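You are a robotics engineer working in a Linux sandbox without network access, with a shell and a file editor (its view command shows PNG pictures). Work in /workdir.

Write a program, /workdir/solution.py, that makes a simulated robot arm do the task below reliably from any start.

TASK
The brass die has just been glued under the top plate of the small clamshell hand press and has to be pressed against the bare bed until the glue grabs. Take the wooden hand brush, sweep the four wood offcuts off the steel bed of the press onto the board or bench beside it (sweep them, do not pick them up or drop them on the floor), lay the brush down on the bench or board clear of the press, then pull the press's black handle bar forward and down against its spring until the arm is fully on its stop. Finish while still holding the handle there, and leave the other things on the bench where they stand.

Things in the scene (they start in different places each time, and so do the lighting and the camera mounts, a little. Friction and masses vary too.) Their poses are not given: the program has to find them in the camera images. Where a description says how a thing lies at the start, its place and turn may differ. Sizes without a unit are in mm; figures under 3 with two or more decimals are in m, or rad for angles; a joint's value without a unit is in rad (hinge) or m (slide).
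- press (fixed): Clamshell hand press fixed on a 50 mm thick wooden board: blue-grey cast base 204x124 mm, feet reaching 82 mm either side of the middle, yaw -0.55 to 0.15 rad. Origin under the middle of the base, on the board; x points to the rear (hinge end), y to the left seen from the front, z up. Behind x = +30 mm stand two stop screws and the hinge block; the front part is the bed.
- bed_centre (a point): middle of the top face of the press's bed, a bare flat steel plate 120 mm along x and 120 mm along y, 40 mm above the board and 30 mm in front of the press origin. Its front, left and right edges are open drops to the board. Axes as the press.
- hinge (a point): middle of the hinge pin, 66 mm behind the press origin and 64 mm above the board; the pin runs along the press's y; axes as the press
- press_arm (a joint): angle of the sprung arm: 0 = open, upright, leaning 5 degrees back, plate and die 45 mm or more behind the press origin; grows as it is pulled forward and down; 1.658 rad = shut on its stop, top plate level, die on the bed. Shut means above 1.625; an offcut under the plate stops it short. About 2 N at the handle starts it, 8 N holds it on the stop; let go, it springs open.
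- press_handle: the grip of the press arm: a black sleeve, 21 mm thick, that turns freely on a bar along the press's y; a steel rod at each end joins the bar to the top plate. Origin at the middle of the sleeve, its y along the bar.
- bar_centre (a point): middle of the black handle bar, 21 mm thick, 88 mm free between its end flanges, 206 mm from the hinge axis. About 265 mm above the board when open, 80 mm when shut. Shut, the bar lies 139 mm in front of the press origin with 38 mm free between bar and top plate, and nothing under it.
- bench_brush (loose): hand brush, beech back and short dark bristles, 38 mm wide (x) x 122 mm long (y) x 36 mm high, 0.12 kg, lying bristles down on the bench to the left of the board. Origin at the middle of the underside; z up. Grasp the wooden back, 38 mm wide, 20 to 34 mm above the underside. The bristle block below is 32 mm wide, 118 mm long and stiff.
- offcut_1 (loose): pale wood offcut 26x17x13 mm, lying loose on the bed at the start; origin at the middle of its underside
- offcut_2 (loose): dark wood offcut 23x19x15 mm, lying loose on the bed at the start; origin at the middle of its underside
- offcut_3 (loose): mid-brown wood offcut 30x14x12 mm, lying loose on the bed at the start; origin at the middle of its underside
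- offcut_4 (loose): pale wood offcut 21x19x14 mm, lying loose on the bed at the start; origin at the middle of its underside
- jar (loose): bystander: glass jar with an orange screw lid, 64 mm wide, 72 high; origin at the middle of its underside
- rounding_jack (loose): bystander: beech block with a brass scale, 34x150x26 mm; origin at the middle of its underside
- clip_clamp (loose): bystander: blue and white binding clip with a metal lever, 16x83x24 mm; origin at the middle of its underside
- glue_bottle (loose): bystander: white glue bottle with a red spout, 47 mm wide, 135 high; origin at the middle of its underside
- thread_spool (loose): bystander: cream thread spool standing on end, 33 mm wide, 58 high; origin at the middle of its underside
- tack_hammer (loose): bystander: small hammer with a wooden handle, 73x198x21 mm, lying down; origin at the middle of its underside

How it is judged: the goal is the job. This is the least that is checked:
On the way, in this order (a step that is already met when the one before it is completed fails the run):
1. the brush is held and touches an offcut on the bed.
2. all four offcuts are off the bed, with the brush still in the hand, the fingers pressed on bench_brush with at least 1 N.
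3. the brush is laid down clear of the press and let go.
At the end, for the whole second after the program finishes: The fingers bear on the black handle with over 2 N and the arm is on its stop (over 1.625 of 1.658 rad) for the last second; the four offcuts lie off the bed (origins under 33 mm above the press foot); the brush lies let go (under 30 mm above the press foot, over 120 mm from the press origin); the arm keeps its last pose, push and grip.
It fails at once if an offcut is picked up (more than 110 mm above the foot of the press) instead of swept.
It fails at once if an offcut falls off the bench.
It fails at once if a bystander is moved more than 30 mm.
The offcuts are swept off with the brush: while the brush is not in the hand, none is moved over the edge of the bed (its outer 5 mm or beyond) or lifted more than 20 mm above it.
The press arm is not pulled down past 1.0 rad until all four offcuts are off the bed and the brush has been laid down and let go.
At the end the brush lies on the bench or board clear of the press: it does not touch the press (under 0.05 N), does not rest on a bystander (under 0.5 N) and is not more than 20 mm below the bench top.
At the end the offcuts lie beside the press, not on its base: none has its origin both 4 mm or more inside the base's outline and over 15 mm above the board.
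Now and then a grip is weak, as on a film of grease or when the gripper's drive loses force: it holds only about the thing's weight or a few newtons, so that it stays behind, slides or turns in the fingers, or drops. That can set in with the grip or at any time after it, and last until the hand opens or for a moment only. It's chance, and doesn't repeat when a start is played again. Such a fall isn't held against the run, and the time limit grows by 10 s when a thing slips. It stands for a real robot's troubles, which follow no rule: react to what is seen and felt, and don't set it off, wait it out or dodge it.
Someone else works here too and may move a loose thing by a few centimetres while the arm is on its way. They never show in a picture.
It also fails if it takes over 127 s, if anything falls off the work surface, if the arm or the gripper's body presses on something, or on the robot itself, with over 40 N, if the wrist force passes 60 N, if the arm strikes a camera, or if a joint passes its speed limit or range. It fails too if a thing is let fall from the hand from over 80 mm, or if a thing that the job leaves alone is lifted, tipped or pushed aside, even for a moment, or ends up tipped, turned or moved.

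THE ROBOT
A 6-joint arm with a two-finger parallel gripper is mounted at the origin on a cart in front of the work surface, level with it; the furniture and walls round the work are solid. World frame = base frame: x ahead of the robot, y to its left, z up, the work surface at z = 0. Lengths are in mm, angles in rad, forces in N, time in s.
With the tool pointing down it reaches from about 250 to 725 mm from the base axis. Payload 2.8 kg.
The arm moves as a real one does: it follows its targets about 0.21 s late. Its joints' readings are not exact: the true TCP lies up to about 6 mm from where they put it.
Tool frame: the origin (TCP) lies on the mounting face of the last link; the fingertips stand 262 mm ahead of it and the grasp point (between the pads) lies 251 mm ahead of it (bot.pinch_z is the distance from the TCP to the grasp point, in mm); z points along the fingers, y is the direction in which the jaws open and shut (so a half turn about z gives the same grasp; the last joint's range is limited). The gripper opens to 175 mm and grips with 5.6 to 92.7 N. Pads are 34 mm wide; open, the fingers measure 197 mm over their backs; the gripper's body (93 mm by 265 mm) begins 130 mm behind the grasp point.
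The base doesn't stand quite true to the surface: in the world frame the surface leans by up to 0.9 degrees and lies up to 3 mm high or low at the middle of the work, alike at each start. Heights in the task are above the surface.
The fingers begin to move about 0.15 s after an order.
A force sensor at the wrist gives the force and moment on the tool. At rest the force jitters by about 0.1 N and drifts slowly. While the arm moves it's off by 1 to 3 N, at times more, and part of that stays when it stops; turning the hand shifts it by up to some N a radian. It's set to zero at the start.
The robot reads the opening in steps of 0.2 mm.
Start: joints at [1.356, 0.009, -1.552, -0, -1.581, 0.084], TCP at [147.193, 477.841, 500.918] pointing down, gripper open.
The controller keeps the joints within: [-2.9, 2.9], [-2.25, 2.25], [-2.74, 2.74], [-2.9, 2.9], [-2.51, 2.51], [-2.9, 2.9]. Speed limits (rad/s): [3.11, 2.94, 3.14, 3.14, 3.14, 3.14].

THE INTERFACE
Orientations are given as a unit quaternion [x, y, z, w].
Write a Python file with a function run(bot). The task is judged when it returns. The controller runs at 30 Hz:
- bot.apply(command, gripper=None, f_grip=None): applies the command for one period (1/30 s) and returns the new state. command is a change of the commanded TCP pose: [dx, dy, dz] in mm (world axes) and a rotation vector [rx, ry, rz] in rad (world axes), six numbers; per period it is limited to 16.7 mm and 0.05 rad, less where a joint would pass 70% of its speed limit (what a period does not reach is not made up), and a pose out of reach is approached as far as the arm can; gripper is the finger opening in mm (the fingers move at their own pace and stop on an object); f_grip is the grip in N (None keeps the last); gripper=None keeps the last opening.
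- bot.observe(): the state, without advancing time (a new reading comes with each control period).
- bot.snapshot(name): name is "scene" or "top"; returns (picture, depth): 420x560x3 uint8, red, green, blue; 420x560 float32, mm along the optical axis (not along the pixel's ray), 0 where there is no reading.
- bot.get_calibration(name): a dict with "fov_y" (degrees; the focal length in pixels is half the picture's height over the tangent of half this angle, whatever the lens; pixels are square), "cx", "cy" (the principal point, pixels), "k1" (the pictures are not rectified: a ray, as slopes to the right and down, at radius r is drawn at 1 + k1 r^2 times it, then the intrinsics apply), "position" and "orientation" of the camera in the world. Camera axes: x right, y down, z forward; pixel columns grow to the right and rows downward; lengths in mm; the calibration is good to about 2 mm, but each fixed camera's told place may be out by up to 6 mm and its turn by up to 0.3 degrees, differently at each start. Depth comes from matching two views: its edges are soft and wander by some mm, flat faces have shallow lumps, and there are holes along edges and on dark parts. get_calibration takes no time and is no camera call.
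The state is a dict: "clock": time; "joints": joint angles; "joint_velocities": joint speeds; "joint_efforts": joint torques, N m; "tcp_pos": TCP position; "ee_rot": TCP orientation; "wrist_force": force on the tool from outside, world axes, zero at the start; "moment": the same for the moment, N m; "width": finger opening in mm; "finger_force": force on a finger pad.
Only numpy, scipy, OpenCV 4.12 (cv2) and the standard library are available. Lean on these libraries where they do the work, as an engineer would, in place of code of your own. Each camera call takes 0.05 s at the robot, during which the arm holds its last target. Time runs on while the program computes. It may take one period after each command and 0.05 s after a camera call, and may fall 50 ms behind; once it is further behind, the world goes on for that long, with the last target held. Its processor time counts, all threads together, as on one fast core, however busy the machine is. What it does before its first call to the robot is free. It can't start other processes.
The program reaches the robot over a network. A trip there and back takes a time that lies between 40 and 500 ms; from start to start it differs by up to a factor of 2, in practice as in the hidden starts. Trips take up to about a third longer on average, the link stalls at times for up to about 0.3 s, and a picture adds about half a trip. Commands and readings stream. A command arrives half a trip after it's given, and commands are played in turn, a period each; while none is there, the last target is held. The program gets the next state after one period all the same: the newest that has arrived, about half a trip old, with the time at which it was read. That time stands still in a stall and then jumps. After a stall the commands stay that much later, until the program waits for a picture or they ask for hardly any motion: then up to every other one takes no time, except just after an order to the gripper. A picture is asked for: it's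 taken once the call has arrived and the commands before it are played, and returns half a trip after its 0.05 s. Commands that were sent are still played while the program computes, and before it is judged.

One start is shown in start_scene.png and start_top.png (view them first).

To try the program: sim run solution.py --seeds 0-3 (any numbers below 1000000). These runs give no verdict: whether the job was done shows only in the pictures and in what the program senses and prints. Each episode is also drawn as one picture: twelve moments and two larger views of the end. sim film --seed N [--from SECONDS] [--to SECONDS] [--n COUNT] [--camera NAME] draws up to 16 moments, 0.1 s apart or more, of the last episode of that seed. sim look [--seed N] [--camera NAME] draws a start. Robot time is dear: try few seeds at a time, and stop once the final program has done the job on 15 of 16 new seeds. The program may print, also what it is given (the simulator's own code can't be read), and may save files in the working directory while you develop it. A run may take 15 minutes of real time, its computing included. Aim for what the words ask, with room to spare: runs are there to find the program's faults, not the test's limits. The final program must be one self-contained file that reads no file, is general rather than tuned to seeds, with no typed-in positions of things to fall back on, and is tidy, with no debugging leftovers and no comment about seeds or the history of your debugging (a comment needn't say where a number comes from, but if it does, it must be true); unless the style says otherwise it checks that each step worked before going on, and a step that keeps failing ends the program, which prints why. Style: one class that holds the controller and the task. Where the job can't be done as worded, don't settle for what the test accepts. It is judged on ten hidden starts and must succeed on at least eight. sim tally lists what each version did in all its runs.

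View /workdir/start_scene.png

View /workdir/start_top.png

```bash
cd /workdir; ls -la; sim --help; sim run --help; sim film --help; sim look --help; nproc; python3 -c "import matplotlib; print('mpl')"
```

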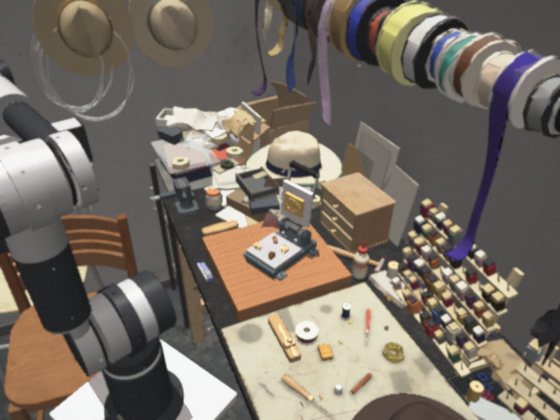

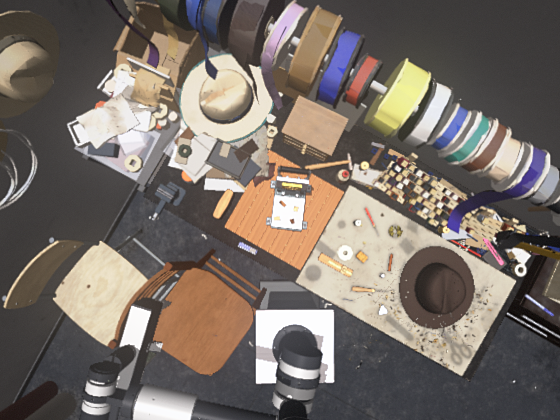

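```text
total 752
drwxr-xr-x  3 agent agent   4096 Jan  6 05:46 .
drwxr-xr-x 23 root  root    4096 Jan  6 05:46 ..
drwxr-xr-x  2 agent agent   4096 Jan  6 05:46 pics
-rw-r--r--  1 agent agent 365548 Jan  1  1970 start_scene.png
-rw-r--r--  1 agent agent 387826 Jan  1  1970 start_top.png
usage: sim [-h] {run,look,film,tally} ...

positional arguments:
  {run,look,film,tally}

options:
  -h, --help            show this help message and exit
usage: sim run [-h] [--seeds SEEDS] [--film] program

positional arguments:
  program

options:
  -h, --help     show this help message and exit
  --seeds SEEDS
  --film
usage: sim film [-h] [--seed SEED] [--from START] [--to STOP] [--n N]
                [--camera CAMERA]

options:
  -h, --help       show this help message and exit
  --seed SEED
  --from START
  --to STOP
  --n N
  --camera CAMERA
usage: sim look [-h] [--seed SEED] [--camera CAMERA]

options:
  -h, --help       show this help message and exit
  --seed SEED
  --camera CAMERA
4
Traceback (most recent call last):
  File "<string>", line 1, in <module>
    import matplotlib; print('mpl')
    ^^^^^^^^^^^^^^^^^
ModuleNotFoundError: No module named 'matplotlib'
```

```bash
cd /workdir; mkdir -p data; cat > cap.py <<'E'
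import numpy as np, pickle, time, os
def run(bot):
    s=bot.observe(); print(s, bot.pinch_z, [a for a in dir(bot) if a[0]!='_'])
    d={'s':s}
    for n in ('scene','top'):
        d[n]=[]
        for i in range(3):
            d[n].append(bot.snapshot(n)); print(bot.observe()['clock'])
        d[n+'_cal']=bot.get_calibration(n); print(d[n+'_cal'])
    k=len(os.listdir('data'))
    pickle.dump(d,open('data/cap_%d.pkl'%time.time_ns(),'wb'))
E
time sim run cap.py --seeds 0-5; ls data pics
```

```text
seed 0: ran (4.61 s)
  peaks (forces smoothed over 0.04 s; joint_speed as a share of its limit): {'wrist_N': 0.03, 'joint_speed': 0.0}
  printed:
    {'clock': 0.0, 'joints': array([ 1.35559113e+00,  8.92081779e-03, -1.55299328e+00,  1.06363762e-04,
           -1.58090118e+00,  8.35903040e-02]), 'joint_velocities': array([ 0.00185677, -0.00102384, -0.00410515, -0.00141156, -0.00276069,
           -0.00054012]), 'joint_efforts': array([ 3.49436921e-01, -2.56297045e+01,  2.56662941e+01, -1.16965934e+00,
            1.53275299e-03,  1.53771787e-02]), 'tcp_pos': array([147.17734089, 477.82118097, 500.30998273]), 'ee_rot': array([ 8.04477421e-01,  5.93982915e-01, -4.94801190e-04,  3.62905775e-04]), 'wrist_force': array([0., 0., 0.]), 'moment': array([-5.54962279e-05, -7.80849656e-04,  4.72344078e-04]), 'finger_force': 0.0, 'width': 174.876} 250.9 ['IKError', 'apply', 'get_calibration', 'observe', 'pinch_z', 'snapshot']
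    0.3667
    0.925
    1.4583
    {'fov_y': 47.90028163364564, 'cx': 273.44079703119866, 'cy': 213.71302553384362, 'k1': 0.04163056139750313, 'position': array([-363.02819825, -634.53203117, 1009.99620671]), 'orientation': array([ 0.79449745, -0.40309564,  0.19687261, -0.40930292])}
    2.0333
    2.5917
    3.1
    {'fov_y': 59.156727528258614, 'cx': 282.4053620086575, 'cy': 206.12133284275527, 'k1': -0.0625570384829203, 'position': array([ 474.14756727,   86.59965273, 1507.19705   ]), 'orientation': array([ 0.70774314, -0.70575701,  0.02410503, -0.02063123])}
seed 1: ran (5.38 s)
  peaks (forces smoothed over 0.04 s; joint_speed as a share of its limit): {'wrist_N': 0.03, 'joint_speed': 0.0}
  printed:
    {'clock': 0.0, 'joints': array([ 1.35559561e+00,  8.92493040e-03, -1.55299954e+00,  1.01896914e-04,
           -1.58089991e+00,  8.36021738e-02]), 'joint_velocities': array([-7.09741960e-04,  7.85373395e-04, -3.55775731e-03, -2.13759762e-05,
            4.38111802e-03,  2.69823338e-03]), 'joint_efforts': array([  0.35774649, -25.67995244,  25.68525946,  -1.16396871,
             0.04387647,   0.03573335]), 'tcp_pos': array([147.17586417, 477.8218729 , 500.30506029]), 'ee_rot': array([ 8.04479624e-01,  5.93979926e-01, -4.96749398e-04,  3.67589315e-04]), 'wrist_force': array([0., 0., 0.]), 'moment': array([0.00905049, 0.00603331, 0.00341032]), 'finger_force': 0.0, 'width': 174.876} 250.9 ['IKError', 'apply', 'get_calibration', 'observe', 'pinch_z', 'snapshot']
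    0.45
    1.175
    1.8417
    {'fov_y': 47.90028163364564, 'cx': 273.44079703119866, 'cy': 213.71302553384362, 'k1': 0.04163056139750313, 'position': array([-346.89015944, -616.13755501, 1012.79586865]), 'orientation': array([ 0.79819603, -0.39262666,  0.20495341, -0.40831545])}
    2.5583
    3.2
    3.8833
    {'fov_y': 59.156727528258614, 'cx': 282.4053620086575, 'cy': 206.12133284275527, 'k1': -0.0625570384829203, 'position': array([ 473.9778012 ,   75.89331564, 1502.74862938]), 'orientation': array([-0.70013592,  0.71372981, -0.0171326 ,  0.01029233])}
seed 2: ran (4.74 s)
  peaks (forces smoothed over 0.04 s; joint_speed as a share of its limit): {'wrist_N': 0.03, 'joint_speed': 0.0}
  printed:
    {'clock': 0.0, 'joints': array([ 1.35560165e+00,  8.92508400e-03, -1.55299665e+00,  1.05945287e-04,
           -1.58090479e+00,  8.36057740e-02]), 'joint_velocities': array([-0.00117257, -0.00153183,  0.00197167,  0.00147217,  0.00258278,
           -0.00326913]), 'joint_efforts': array([ 3.49574578e-01, -2.57137296e+01,  2.56647967e+01, -1.17042324e+00,
            5.00974016e-03, -2.75526945e-02]), 'tcp_pos': array([147.1723496 , 477.8226261 , 500.30620944]), 'ee_rot': array([ 8.04478887e-01,  5.93980923e-01, -4.98890048e-04,  3.66777884e-04]), 'wrist_force': array([0., 0., 0.]), 'moment': array([-0.00013894,  0.00131484,  0.00099151]), 'finger_force': 0.0, 'width': 174.876} 250.9 ['IKError', 'apply', 'get_calibration', 'observe', 'pinch_z', 'snapshot']
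    0.4
    0.975
    1.5417
    {'fov_y': 47.90028163364564, 'cx': 273.44079703119866, 'cy': 213.71302553384362, 'k1': 0.04163056139750313, 'position': array([-367.7967118 , -634.80181303, 1018.53234124]), 'orientation': array([ 0.80102471, -0.3907776 ,  0.2049809 , -0.40451838])}
    2.0583
    2.7167
    3.2583
    {'fov_y': 59.156727528258614, 'cx': 282.4053620086575, 'cy': 206.12133284275527, 'k1': -0.0625570384829203, 'position': array([ 459.90149885,   68.4702607 , 1531.47584095]), 'orientation': array([-0.69629659,  0.71710517, -0.02147746,  0.02167837])}
seed 3: ran (3.84 s)
  peaks (forces smoothed over 0.04 s; joint_speed as a share of its limit): {'wrist_N': 0.03, 'joint_speed': 0.0}
  printed:
    {'clock': 0.0, 'joints': array([ 1.35559730e+00,  8.92427655e-03, -1.55300114e+00,  1.05435311e-04,
           -1.58089387e+00,  8.35998092e-02]), 'joint_velocities': array([-1.78377578e-03,  1.98549236e-03,  1.76996495e-05,  2.21095907e-03,
           -3.99255256e-04, -2.39756131e-03]), 'joint_efforts': array([ 3.17503021e-01, -2.57704787e+01,  2.56561639e+01, -1.12743332e+00,
            2.30919692e-02, -5.44550206e-03]), 'tcp_pos': array([147.17466767, 477.8227312 , 500.30441644]), 'ee_rot': array([ 8.04478412e-01,  5.93981571e-01, -4.95998617e-04,  3.64578752e-04]), 'wrist_force': array([0., 0., 0.]), 'moment': array([-0.00712495,  0.00111596,  0.00543153]), 'finger_force': 0.0, 'width': 174.876} 250.9 ['IKError', 'apply', 'get_calibration', 'observe', 'pinch_z', 'snapshot']
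    0.3167
    0.7333
    1.1417
    {'fov_y': 47.90028163364564, 'cx': 273.44079703119866, 'cy': 213.71302553384362, 'k1': 0.04163056139750313, 'position': array([-358.29573795, -623.11051972, 1022.87036181]), 'orientation': array([ 0.80755295, -0.37452041,  0.20822318, -0.40526016])}
    1.5833
    1.9917
    2.4167
    {'fov_y': 59.156727528258614, 'cx': 282.4053620086575, 'cy': 206.12133284275527, 'k1': -0.0625570384829203, 'position': array([ 475.2121473 ,   68.02655017, 1526.57904964]), 'orientation': array([-0.70248337,  0.71131837, -0.01673794,  0.01622117])}
seed 4: ran (4.14 s)
  peaks (forces smoothed over 0.04 s; joint_speed as a share of its limit): {'wrist_N': 0.03, 'joint_speed': 0.0}
  printed:
    {'clock': 0.0, 'joints': array([ 1.35559667e+00,  8.92511933e-03, -1.55299792e+00,  1.09033581e-04,
           -1.58089897e+00,  8.35995033e-02]), 'joint_velocities': array([-0.00040477,  0.00100998, -0.00144412, -0.00152356, -0.00137906,
            0.00034272]), 'joint_efforts': array([ 3.42891919e-01, -2.57434609e+01,  2.56559923e+01, -1.15522746e+00,
           -2.92592399e-02, -2.09192734e-02]), 'tcp_pos': array([147.174438  , 477.82264459, 500.3054077 ]), 'ee_rot': array([ 8.04478497e-01,  5.93981453e-01, -4.98211653e-04,  3.64125648e-04]), 'wrist_force': array([0., 0., 0.]), 'moment': array([ 0.00126391, -0.00236393,  0.01106205]), 'finger_force': 0.0, 'width': 174.876} 250.9 ['IKError', 'apply', 'get_calibration', 'observe', 'pinch_z', 'snapshot']
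    0.325
    0.7417
    1.2417
    {'fov_y': 47.90028163364564, 'cx': 273.44079703119866, 'cy': 213.71302553384362, 'k1': 0.04163056139750313, 'position': array([-351.94649021, -612.26037989, 1034.37771421]), 'orientation': array([ 0.80348751, -0.39453408,  0.2033622 , -0.39672975])}
    1.7
    2.2167
    2.6917
    {'fov_y': 59.156727528258614, 'cx': 282.4053620086575, 'cy': 206.12133284275527, 'k1': -0.0625570384829203, 'position': array([ 476.20881495,   74.08810699, 1499.37944061]), 'orientation': array([-0.69505563,  0.71818654, -0.02705504,  0.01933373])}
seed 5: ran (5.38 s)
  peaks (forces smoothed over 0.04 s; joint_speed as a share of its limit): {'wrist_N': 0.03, 'joint_speed': 0.0}
  printed:
    {'clock': 0.0, 'joints': array([ 1.35559764e+00,  8.92036101e-03, -1.55299909e+00,  9.85919028e-05,
           -1.58089812e+00,  8.35938647e-02]), 'joint_velocities': array([ 0.00100936,  0.00404805, -0.00219787, -0.00317946,  0.00147778,
           -0.00059847]), 'joint_efforts': array([ 3.46682200e-01, -2.58136912e+01,  2.56176117e+01, -1.13756600e+00,
           -3.95438080e-02,  1.78894216e-02]), 'tcp_pos': array([147.17522491, 477.82143887, 500.30772708]), 'ee_rot': array([ 8.04476566e-01,  5.93984072e-01, -4.93100621e-04,  3.66586298e-04]), 'wrist_force': array([0., 0., 0.]), 'moment': array([-0.01064601, -0.00374432, -0.00090825]), 'finger_force': 0.0, 'width': 174.876} 250.9 ['IKError', 'apply', 'get_calibration', 'observe', 'pinch_z', 'snapshot']
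    0.5333
    1.2167
    1.8417
    {'fov_y': 47.90028163364564, 'cx': 273.44079703119866, 'cy': 213.71302553384362, 'k1': 0.04163056139750313, 'position': array([-356.14068023, -606.86781182, 1011.24905196]), 'orientation': array([ 0.7916118 , -0.39888797,  0.20783602, -0.41357386])}
    2.5417
    3.2
    3.8833
    {'fov_y': 59.156727528258614, 'cx': 282.4053620086575, 'cy': 206.12133284275527, 'k1': -0.0625570384829203, 'position': array([ 450.26696899,   74.37786132, 1529.07530063]), 'orientation': array([-0.69964583,  0.71358366, -0.02767343,  0.02298404])}
6 run
data:
cap_1799214443683233129.pkl
cap_1799214444900035722.pkl
cap_1799214445087081173.pkl
cap_1799214445801513894.pkl
cap_1799214460503605968.pkl
cap_1799214462477618584.pkl

pics:

real	0m38.537s
user	0m0.032s
sys	0m0.016s
```

```bash
cd /workdir; cat > lib.py <<'E'
import numpy as np, cv2, pickle, glob
from scipy.spatial.transform import Rotation as Rot
def load():
    ds=[pickle.load(open(f,'rb')) for f in sorted(glob.glob('data/cap_*.pkl'))]
    key=[-363.028,-346.890,-367.797,-358.296,-351.946,-356.141]
    ds.sort(key=lambda d: np.argmin(np.abs(np.array(key)-d['scene_cal']['position'][0])))
    return ds
def rays(c):
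    f=210/np.tan(np.radians(c['fov_y'])/2)
    u,v=np.meshgrid(np.arange(560.),np.arange(420.))
    xd,yd=(u-c['cx'])/f,(v-c['cy'])/f
    x,y=xd,yd
    for _ in range(8):
        k=1+c['k1']*(x*x+y*y); x,y=xd/k,yd/k
    return np.dstack([x,y,np.ones_like(x)])@Rot.from_quat(c['orientation']).as_matrix().T
def cloud(c,dep):
    P=rays(c)*dep[...,None]+c['position']; P[dep<=0]=np.nan; return P
def proj(c,P):
    f=210/np.tan(np.radians(c['fov_y'])/2)
    q=(P-c['position'])@Rot.from_quat(c['orientation']).as_matrix()
    x,y=q[...,0]/q[...,2],q[...,1]/q[...,2]; k=1+c['k1']*(x*x+y*y)
    return np.stack([c['cx']+f*x*k,c['cy']+f*y*k],-1)
E
cat > v1.py <<'E'
from lib import *
ds=load()
rows=[]
for i,d in enumerate(ds):
    row=[]
    for n,w in (('top',75),('scene',75)):
        c=d[n+'_cal']; im,dep=d[n][0]
        u,v=proj(c,np.array([560,60,80.])).astype(int)
        P=cloud(c,dep)
        a=cv2.resize(im[v-w:v+w,u-w:u+w,::-1],None,fx=5,fy=5,interpolation=cv2.INTER_CUBIC)
        z=P[v-w:v+w,u-w:u+w,2]
        b=cv2.applyColorMap(np.clip(np.nan_to_num(z+10)*1.7,0,255).astype(np.uint8),cv2.COLORMAP_TURBO); b[np.isnan(z)]=0
        row.append(np.hstack([a,cv2.resize(b,None,fx=5,fy=5,interpolation=cv2.INTER_NEAREST)]))
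    cv2.imwrite('pics/a%d.png'%i,np.vstack(row))
E
python3 v1.py
```

View /workdir/pics/a0.png

View /workdir/pics/a1.png

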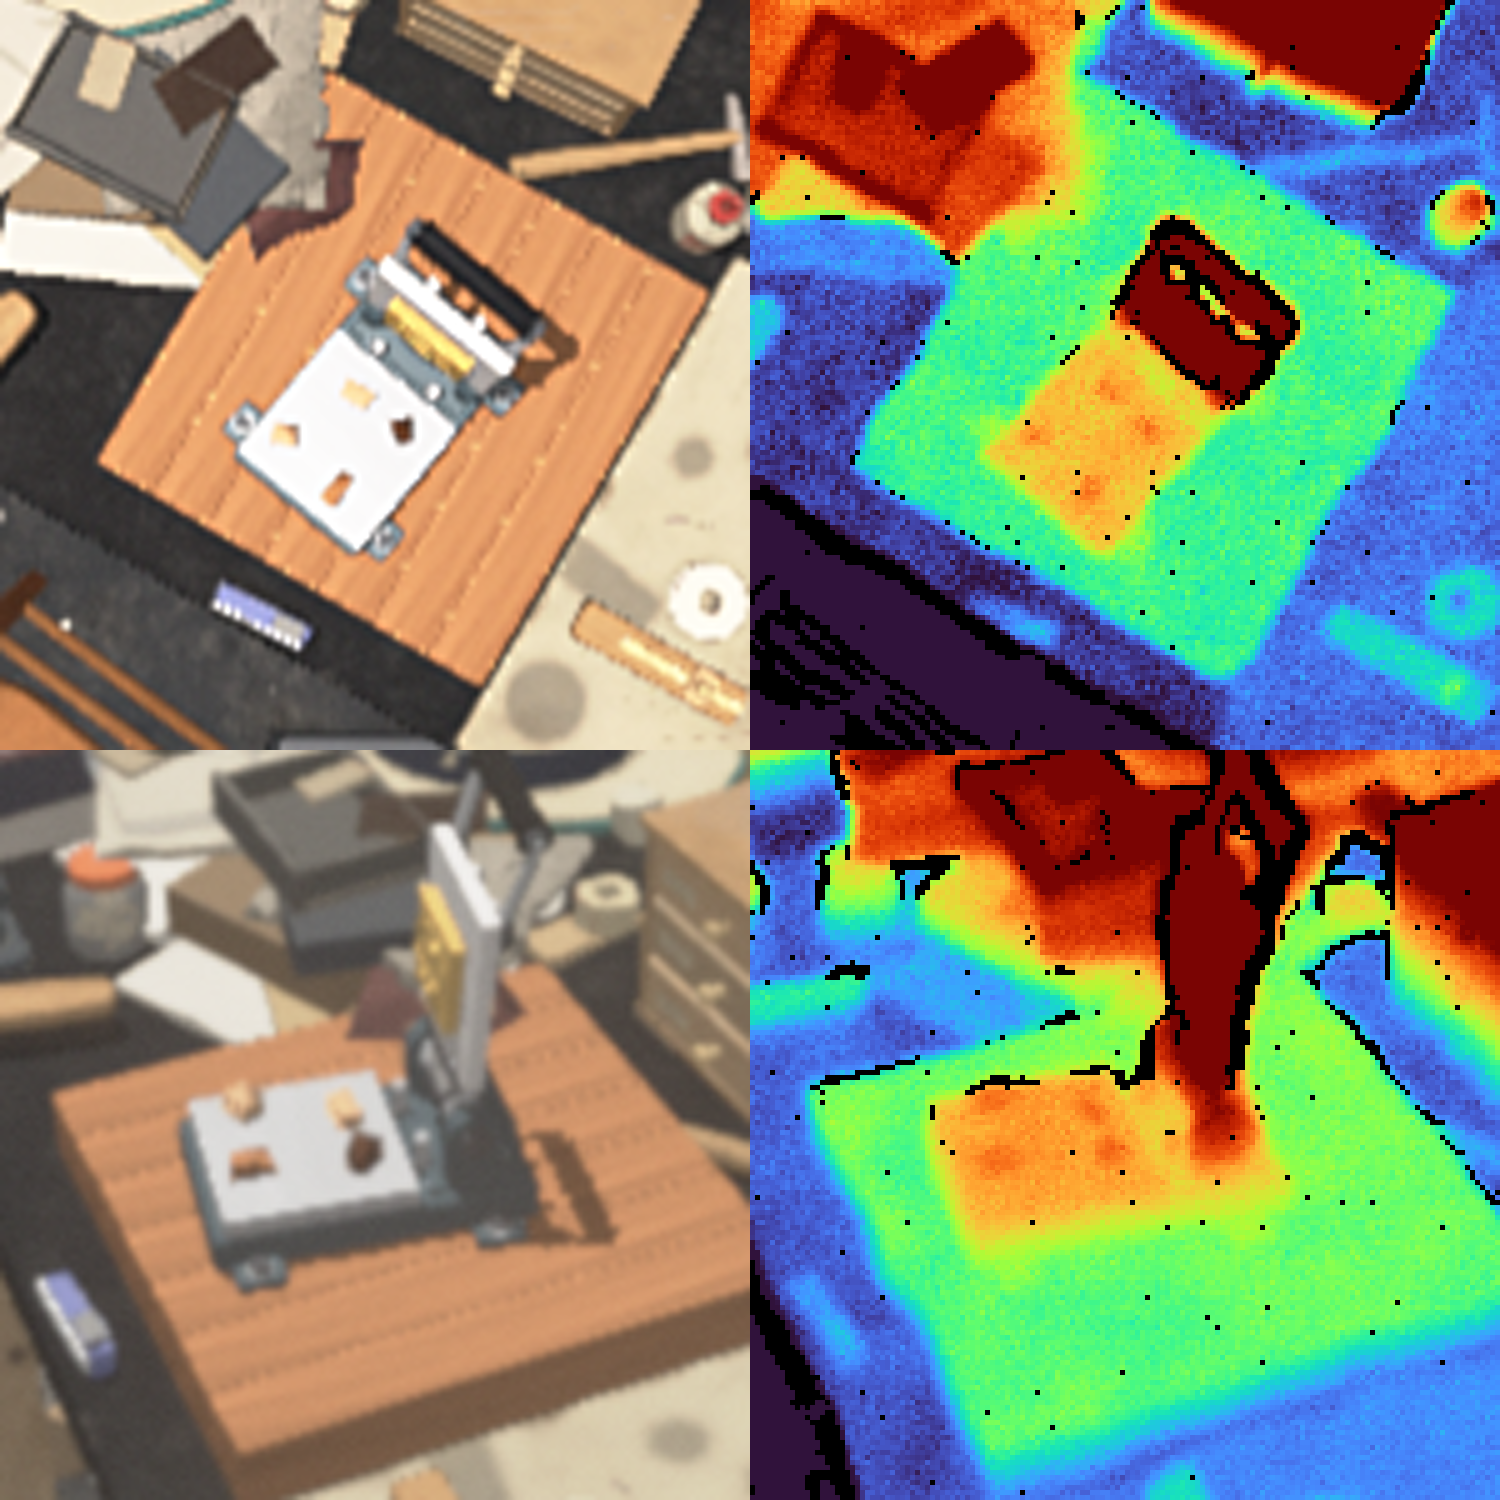

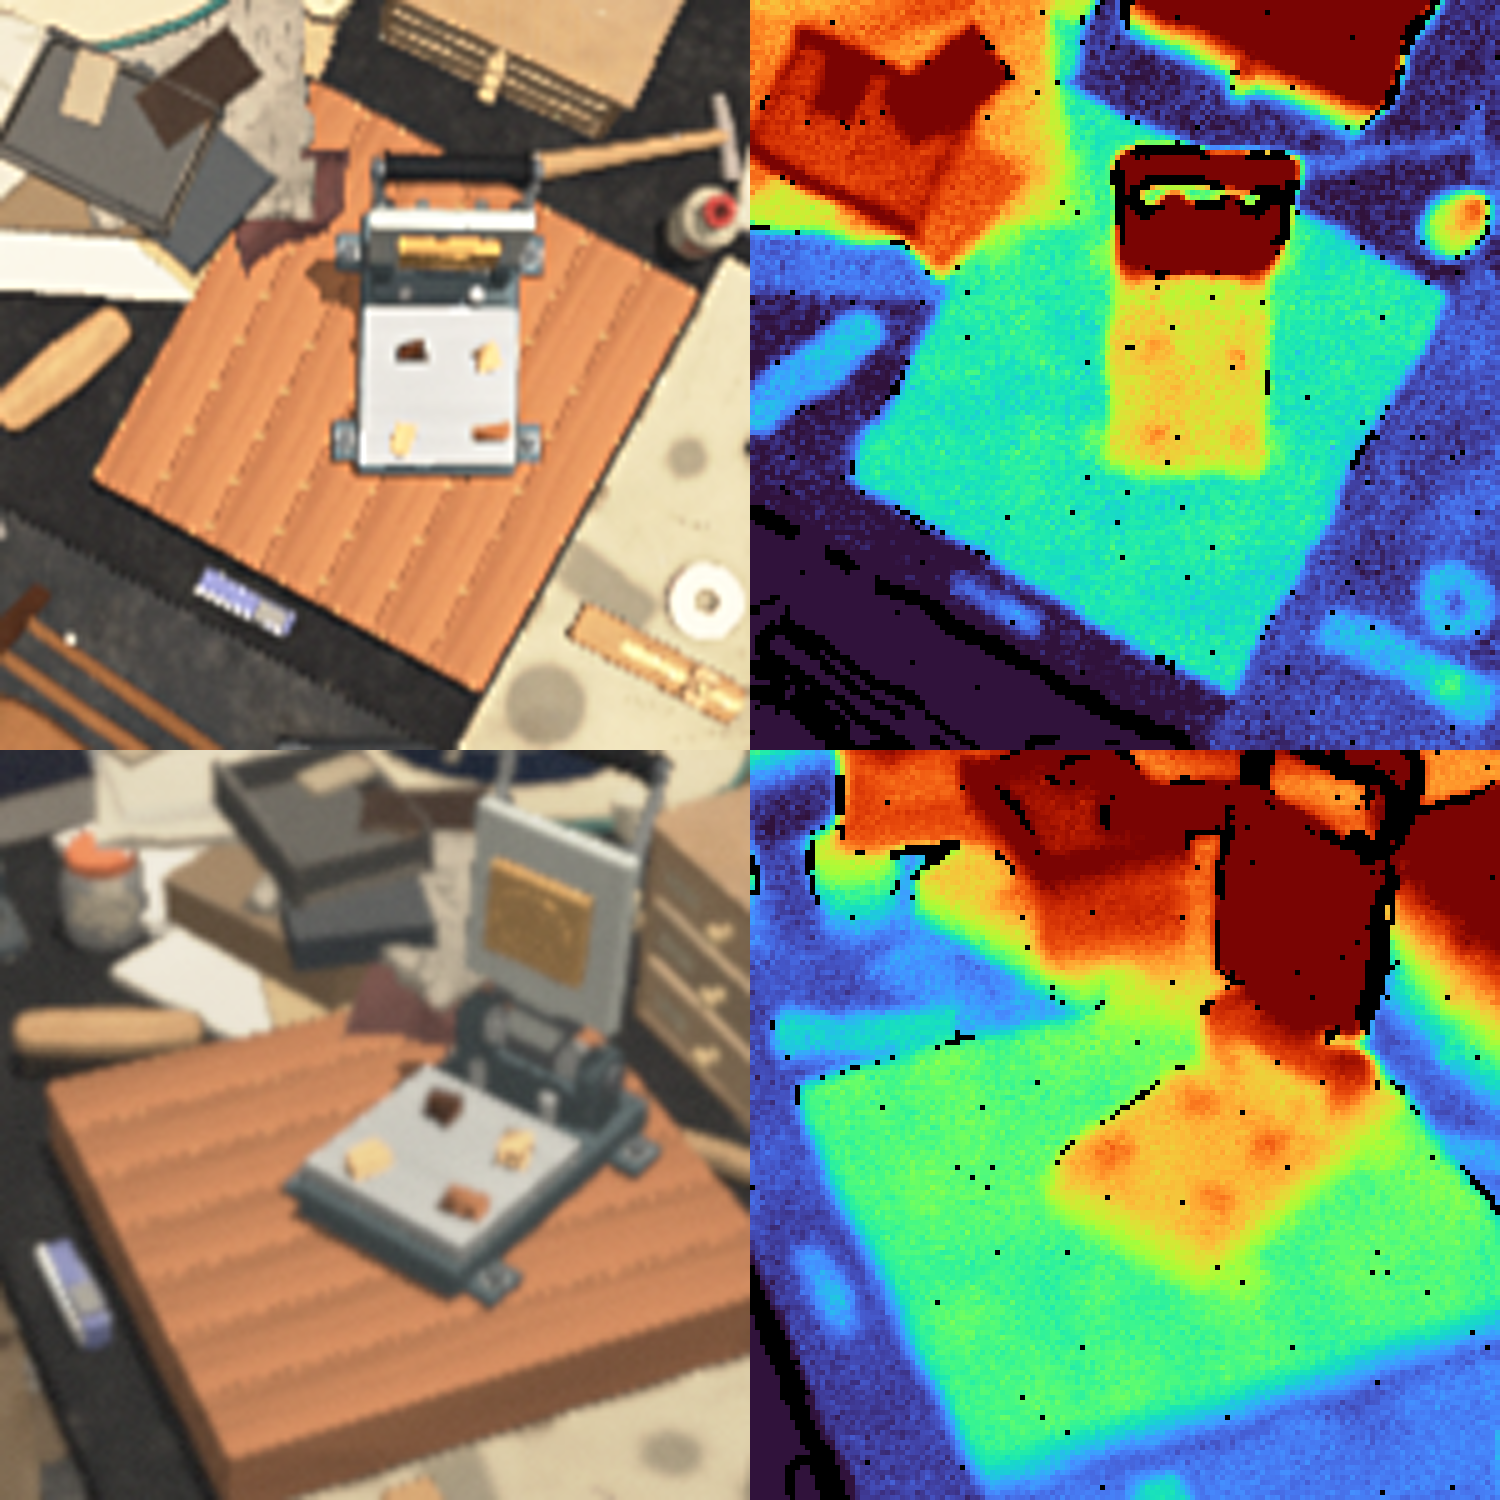

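```bash
cd /workdir; cat > v2.py <<'E'
from lib import *
ds=load()
X,Y=np.meshgrid(np.arange(900,150,-1.),np.arange(520,-280,-1.),indexing='ij')
def grid(a):
    for x in range(200,900,100):
        cv2.line(a,(0,900-x),(15,900-x),(0,255,0)); cv2.putText(a,str(x),(16,904-x),0,.4,(0,255,0))
        for y in range(-200,520,100): cv2.circle(a,(520-y,900-x),2,(0,255,0),-1)
    for y in range(-200,520,100): cv2.putText(a,str(y),(510-y,12),0,.4,(0,255,0))
    return a
out=[]
for i,d in enumerate(ds):
    c=d['top_cal']; im=d['top'][0][0]
    uv=proj(c,np.dstack([X,Y,X*0+50])).astype(np.float32)
    out.append(grid(cv2.remap(im[...,::-1].copy(),uv[...,0],uv[...,1],cv2.INTER_CUBIC)))
    if i==0:
        z=cloud(c,d['top'][0][1])[...,2].astype(np.float32)
        z=cv2.remap(z,uv[...,0],uv[...,1],cv2.INTER_NEAREST)
        b=cv2.applyColorMap(np.clip(np.nan_to_num(z+10)*.7,0,255).astype(np.uint8),cv2.COLORMAP_TURBO); b[np.isnan(z)]=0
        cv2.imwrite('pics/h.png',np.hstack([out[0],grid(b)]))
    print(np.abs(d['top'][0][0].astype(float)-d['top'][1][0]).mean(), np.median(np.abs(d['top'][0][1]-d['top'][1][1])[160:260,230:340]))
cv2.imwrite('pics/o.png',cv2.resize(np.vstack([np.hstack(out[:3]),np.hstack(out[3:])]),None,fx=.8,fy=.8,interpolation=cv2.INTER_AREA))
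E
python3 v2.py; sim look --seed 0; sim look --seed 0 --camera foo; sim film --seed 0 --n 2; ls pics
```

View /workdir/pics/o.png

View /workdir/pics/h.png

```text
0.9402069160997732 3.5603638
0.9668863378684808 3.709961
1.0025070861678005 3.527588
0.9664781746031746 3.6850586
0.996172052154195 3.5663452
1.0113038548752835 3.63562
picture: /workdir/pics/look_1.png
picture: /workdir/pics/part_0_0.png
a0.png
a1.png
a2.png
a3.png
a4.png
a5.png
h.png
look_1.png
o.png
part_0_0.png
refused: cameras: scene, top
```

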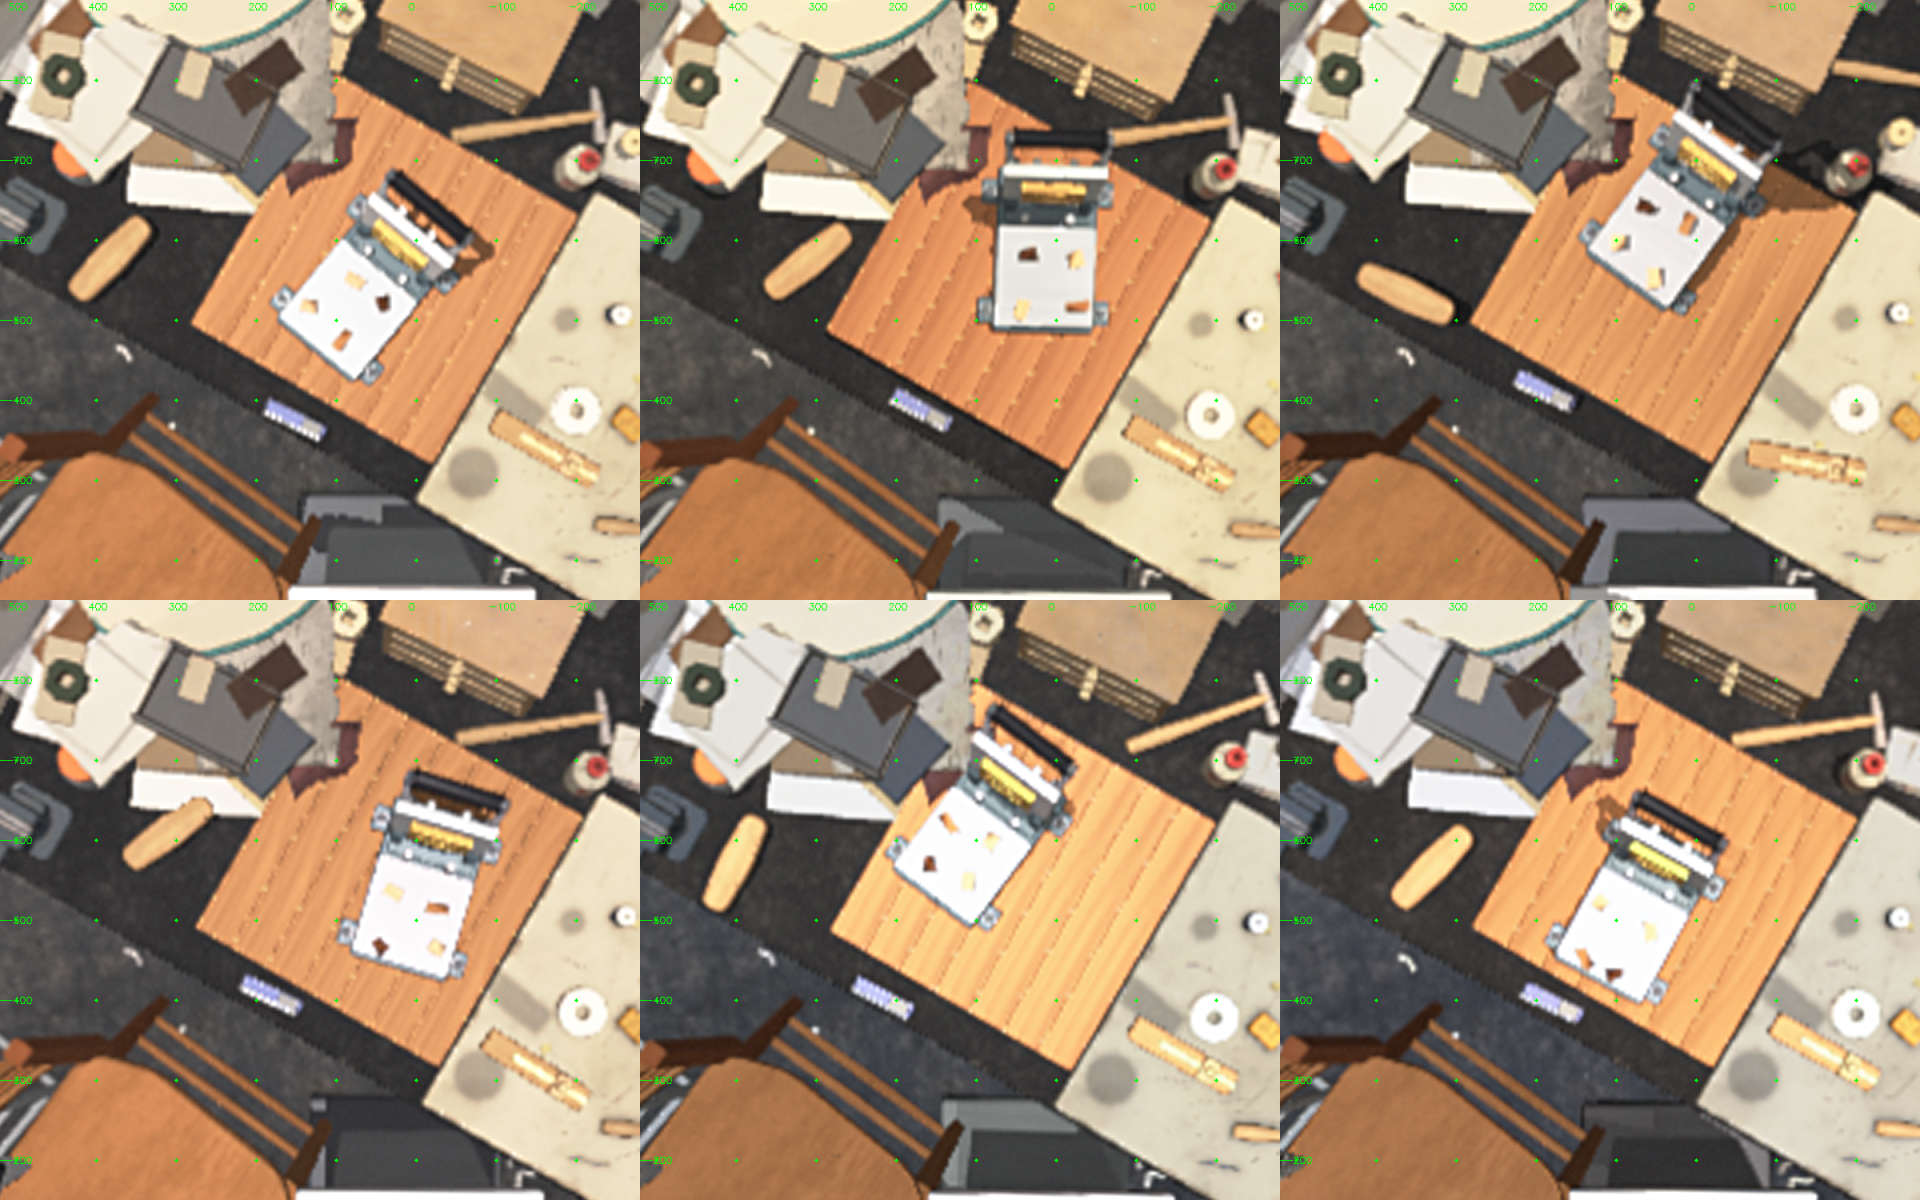

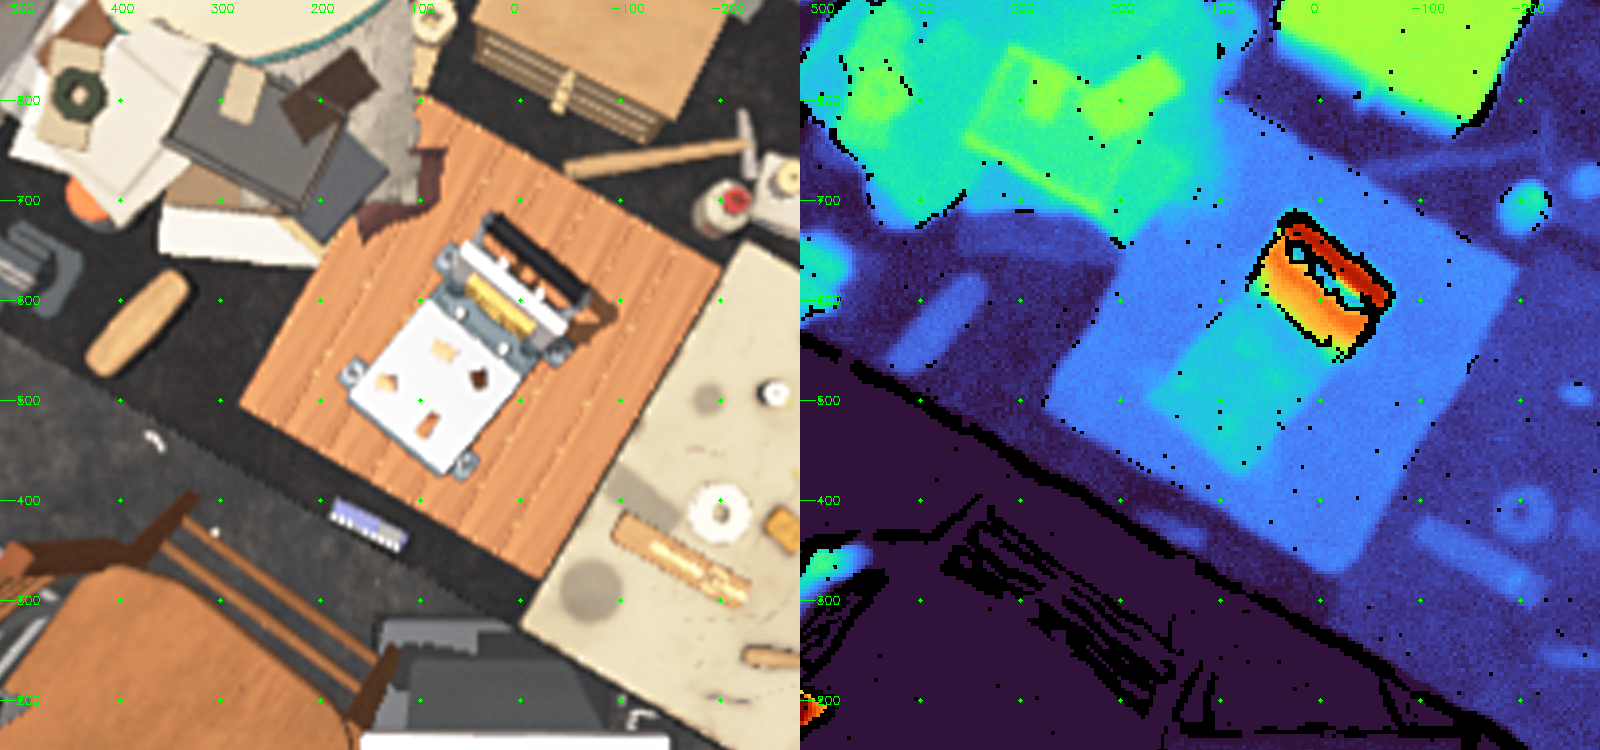

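```bash
cd /workdir; cat > v3.py <<'E'
from lib import *
from scipy import ndimage as ndi, optimize
ds=load()
def plane(P):
    A=np.c_[P[:,0]-560,P[:,1]-50,np.ones(len(P))]; k=np.ones(len(P),bool)
    for _ in range(4):
        c=np.linalg.lstsq(A[k],P[k,2],rcond=None)[0]; r=P[:,2]-A@c; k=np.abs(r)<2.5*r[k].std()
    return c,r[k].std()
for i,d in enumerate(ds):
  for n in ('top','scene'):
    c=d[n+'_cal']; im=d[n][0][0]; dep=np.median([s[1] for s in d[n]],0)
    P=cloud(c,dep); hsv=cv2.cvtColor(im,cv2.COLOR_RGB2HSV)
    near=(np.hypot(P[...,0]-560,P[...,1]-50)<260)
    m=near&(np.abs(P[...,2]-50)<20)&(hsv[...,1]>80)&(hsv[...,0]<20)
    m=ndi.binary_erosion(ndi.binary_closing(m),iterations=2)
    co,s=plane(P[m]); h=P[...,2]-((P[...,0]-560)*co[0]+(P[...,1]-50)*co[1]+co[2])
    bed=near&(np.abs(h-40)<8)&(hsv[...,1]<40)&(hsv[...,2]>130)
    l,k=ndi.label(bed); b=l==np.argmax(np.bincount(l[l>0])); be=ndi.binary_erosion(b,iterations=2)
    Rr=rays(c); t=(co[2]+40-c['position'][2])/Rr[...,2]; Q=c['position']+Rr*t[...,None]
    r=cv2.minAreaRect(Q[b][:,:2].astype(np.float32))
    dark=(np.hypot(P[...,0]-560,P[...,1]-350)<90)&(hsv[...,2]<70)&(np.abs(P[...,2])<20)
    br=(np.hypot(P[...,0]-570,P[...,1]-350)<90)&(hsv[...,1]>70)&(hsv[...,2]>130)&(np.abs(P[...,2]-30)<20)&(hsv[...,0]>13);br=ndi.binary_erosion(br,iterations=2)
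    print(i,n,np.degrees(co[:2]).round(2),co[2].round(1),s.round(1),'bed',np.median(h[be]).round(1),np.median(im[be],0),np.round(r[0],1),np.round(r[1]),round(r[2],1),'bench',np.median(h[dark]).round(1),'brush',np.median(h[br]).round(1),np.median(hsv[br],0),'board',np.median(hsv[m],0))
d=ds[0]
P=np.vstack([cloud(d[n+'_cal'],d[n][0][1]).reshape(-1,3) for n in ('top','scene')]);P=P[np.isfinite(P[:,0])]
H=np.full((300,400),-100.);i=((1200-P[:,0])/5).astype(int);j=((1000-P[:,1])/5).astype(int);k=(i>=0)&(i<300)&(j>=0)&(j<400)
np.maximum.at(H,(i[k],j[k]),P[k,2])
b=cv2.resize(cv2.applyColorMap(np.clip(H/4+25,0,255).astype(np.uint8),cv2.COLORMAP_TURBO),None,fx=4,fy=4,interpolation=0)
for x in range(-200,1200,100):
  for y in range(-900,1000,100):
    ii,jj=(1200-x)//5,(1000-y)//5
    cv2.putText(b,'%d'%H[ii-1:ii+2,jj-1:jj+2].max(),(jj*4,ii*4),0,.4,(255,255,255))
cv2.imwrite('pics/H.png',b)
E
python3 v3.py
```

View /workdir/pics/H.png

```text
0 top [ 0.58 -0.09] 50.0 2.5 bed 39.4 [251. 250. 250.] [520.   77.8] [116. 146.] 50.2 bench -50.1 brush -16.2 [ 17.  112.  237.5] board [ 13. 138. 232.]
 ** On entry to DLASCL parameter number  4 had an illegal value
 ** On entry to DLASCL parameter number  4 had an illegal value
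Traceback (most recent call last):
  File "/workdir/v3.py", line 16, in <module>
    co,s=plane(P[m]); h=P[...,2]-((P[...,0]-560)*co[0]+(P[...,1]-50)*co[1]+co[2])
         ~~~~~^^^^^^
  File "/workdir/v3.py", line 7, in plane
    c=np.linalg.lstsq(A[k],P[k,2],rcond=None)[0]; r=P[:,2]-A@c; k=np.abs(r)<2.5*r[k].std()
      ~~~~~~~~~~~~~~~^^^^^^^^^^^^^^^^^^^^^^^^
numpy.linalg.LinAlgError: SVD did not converge in Linear Least Squares
```

```text
The path /workdir/pics/H.png does not exist. Please provide a valid path.
```

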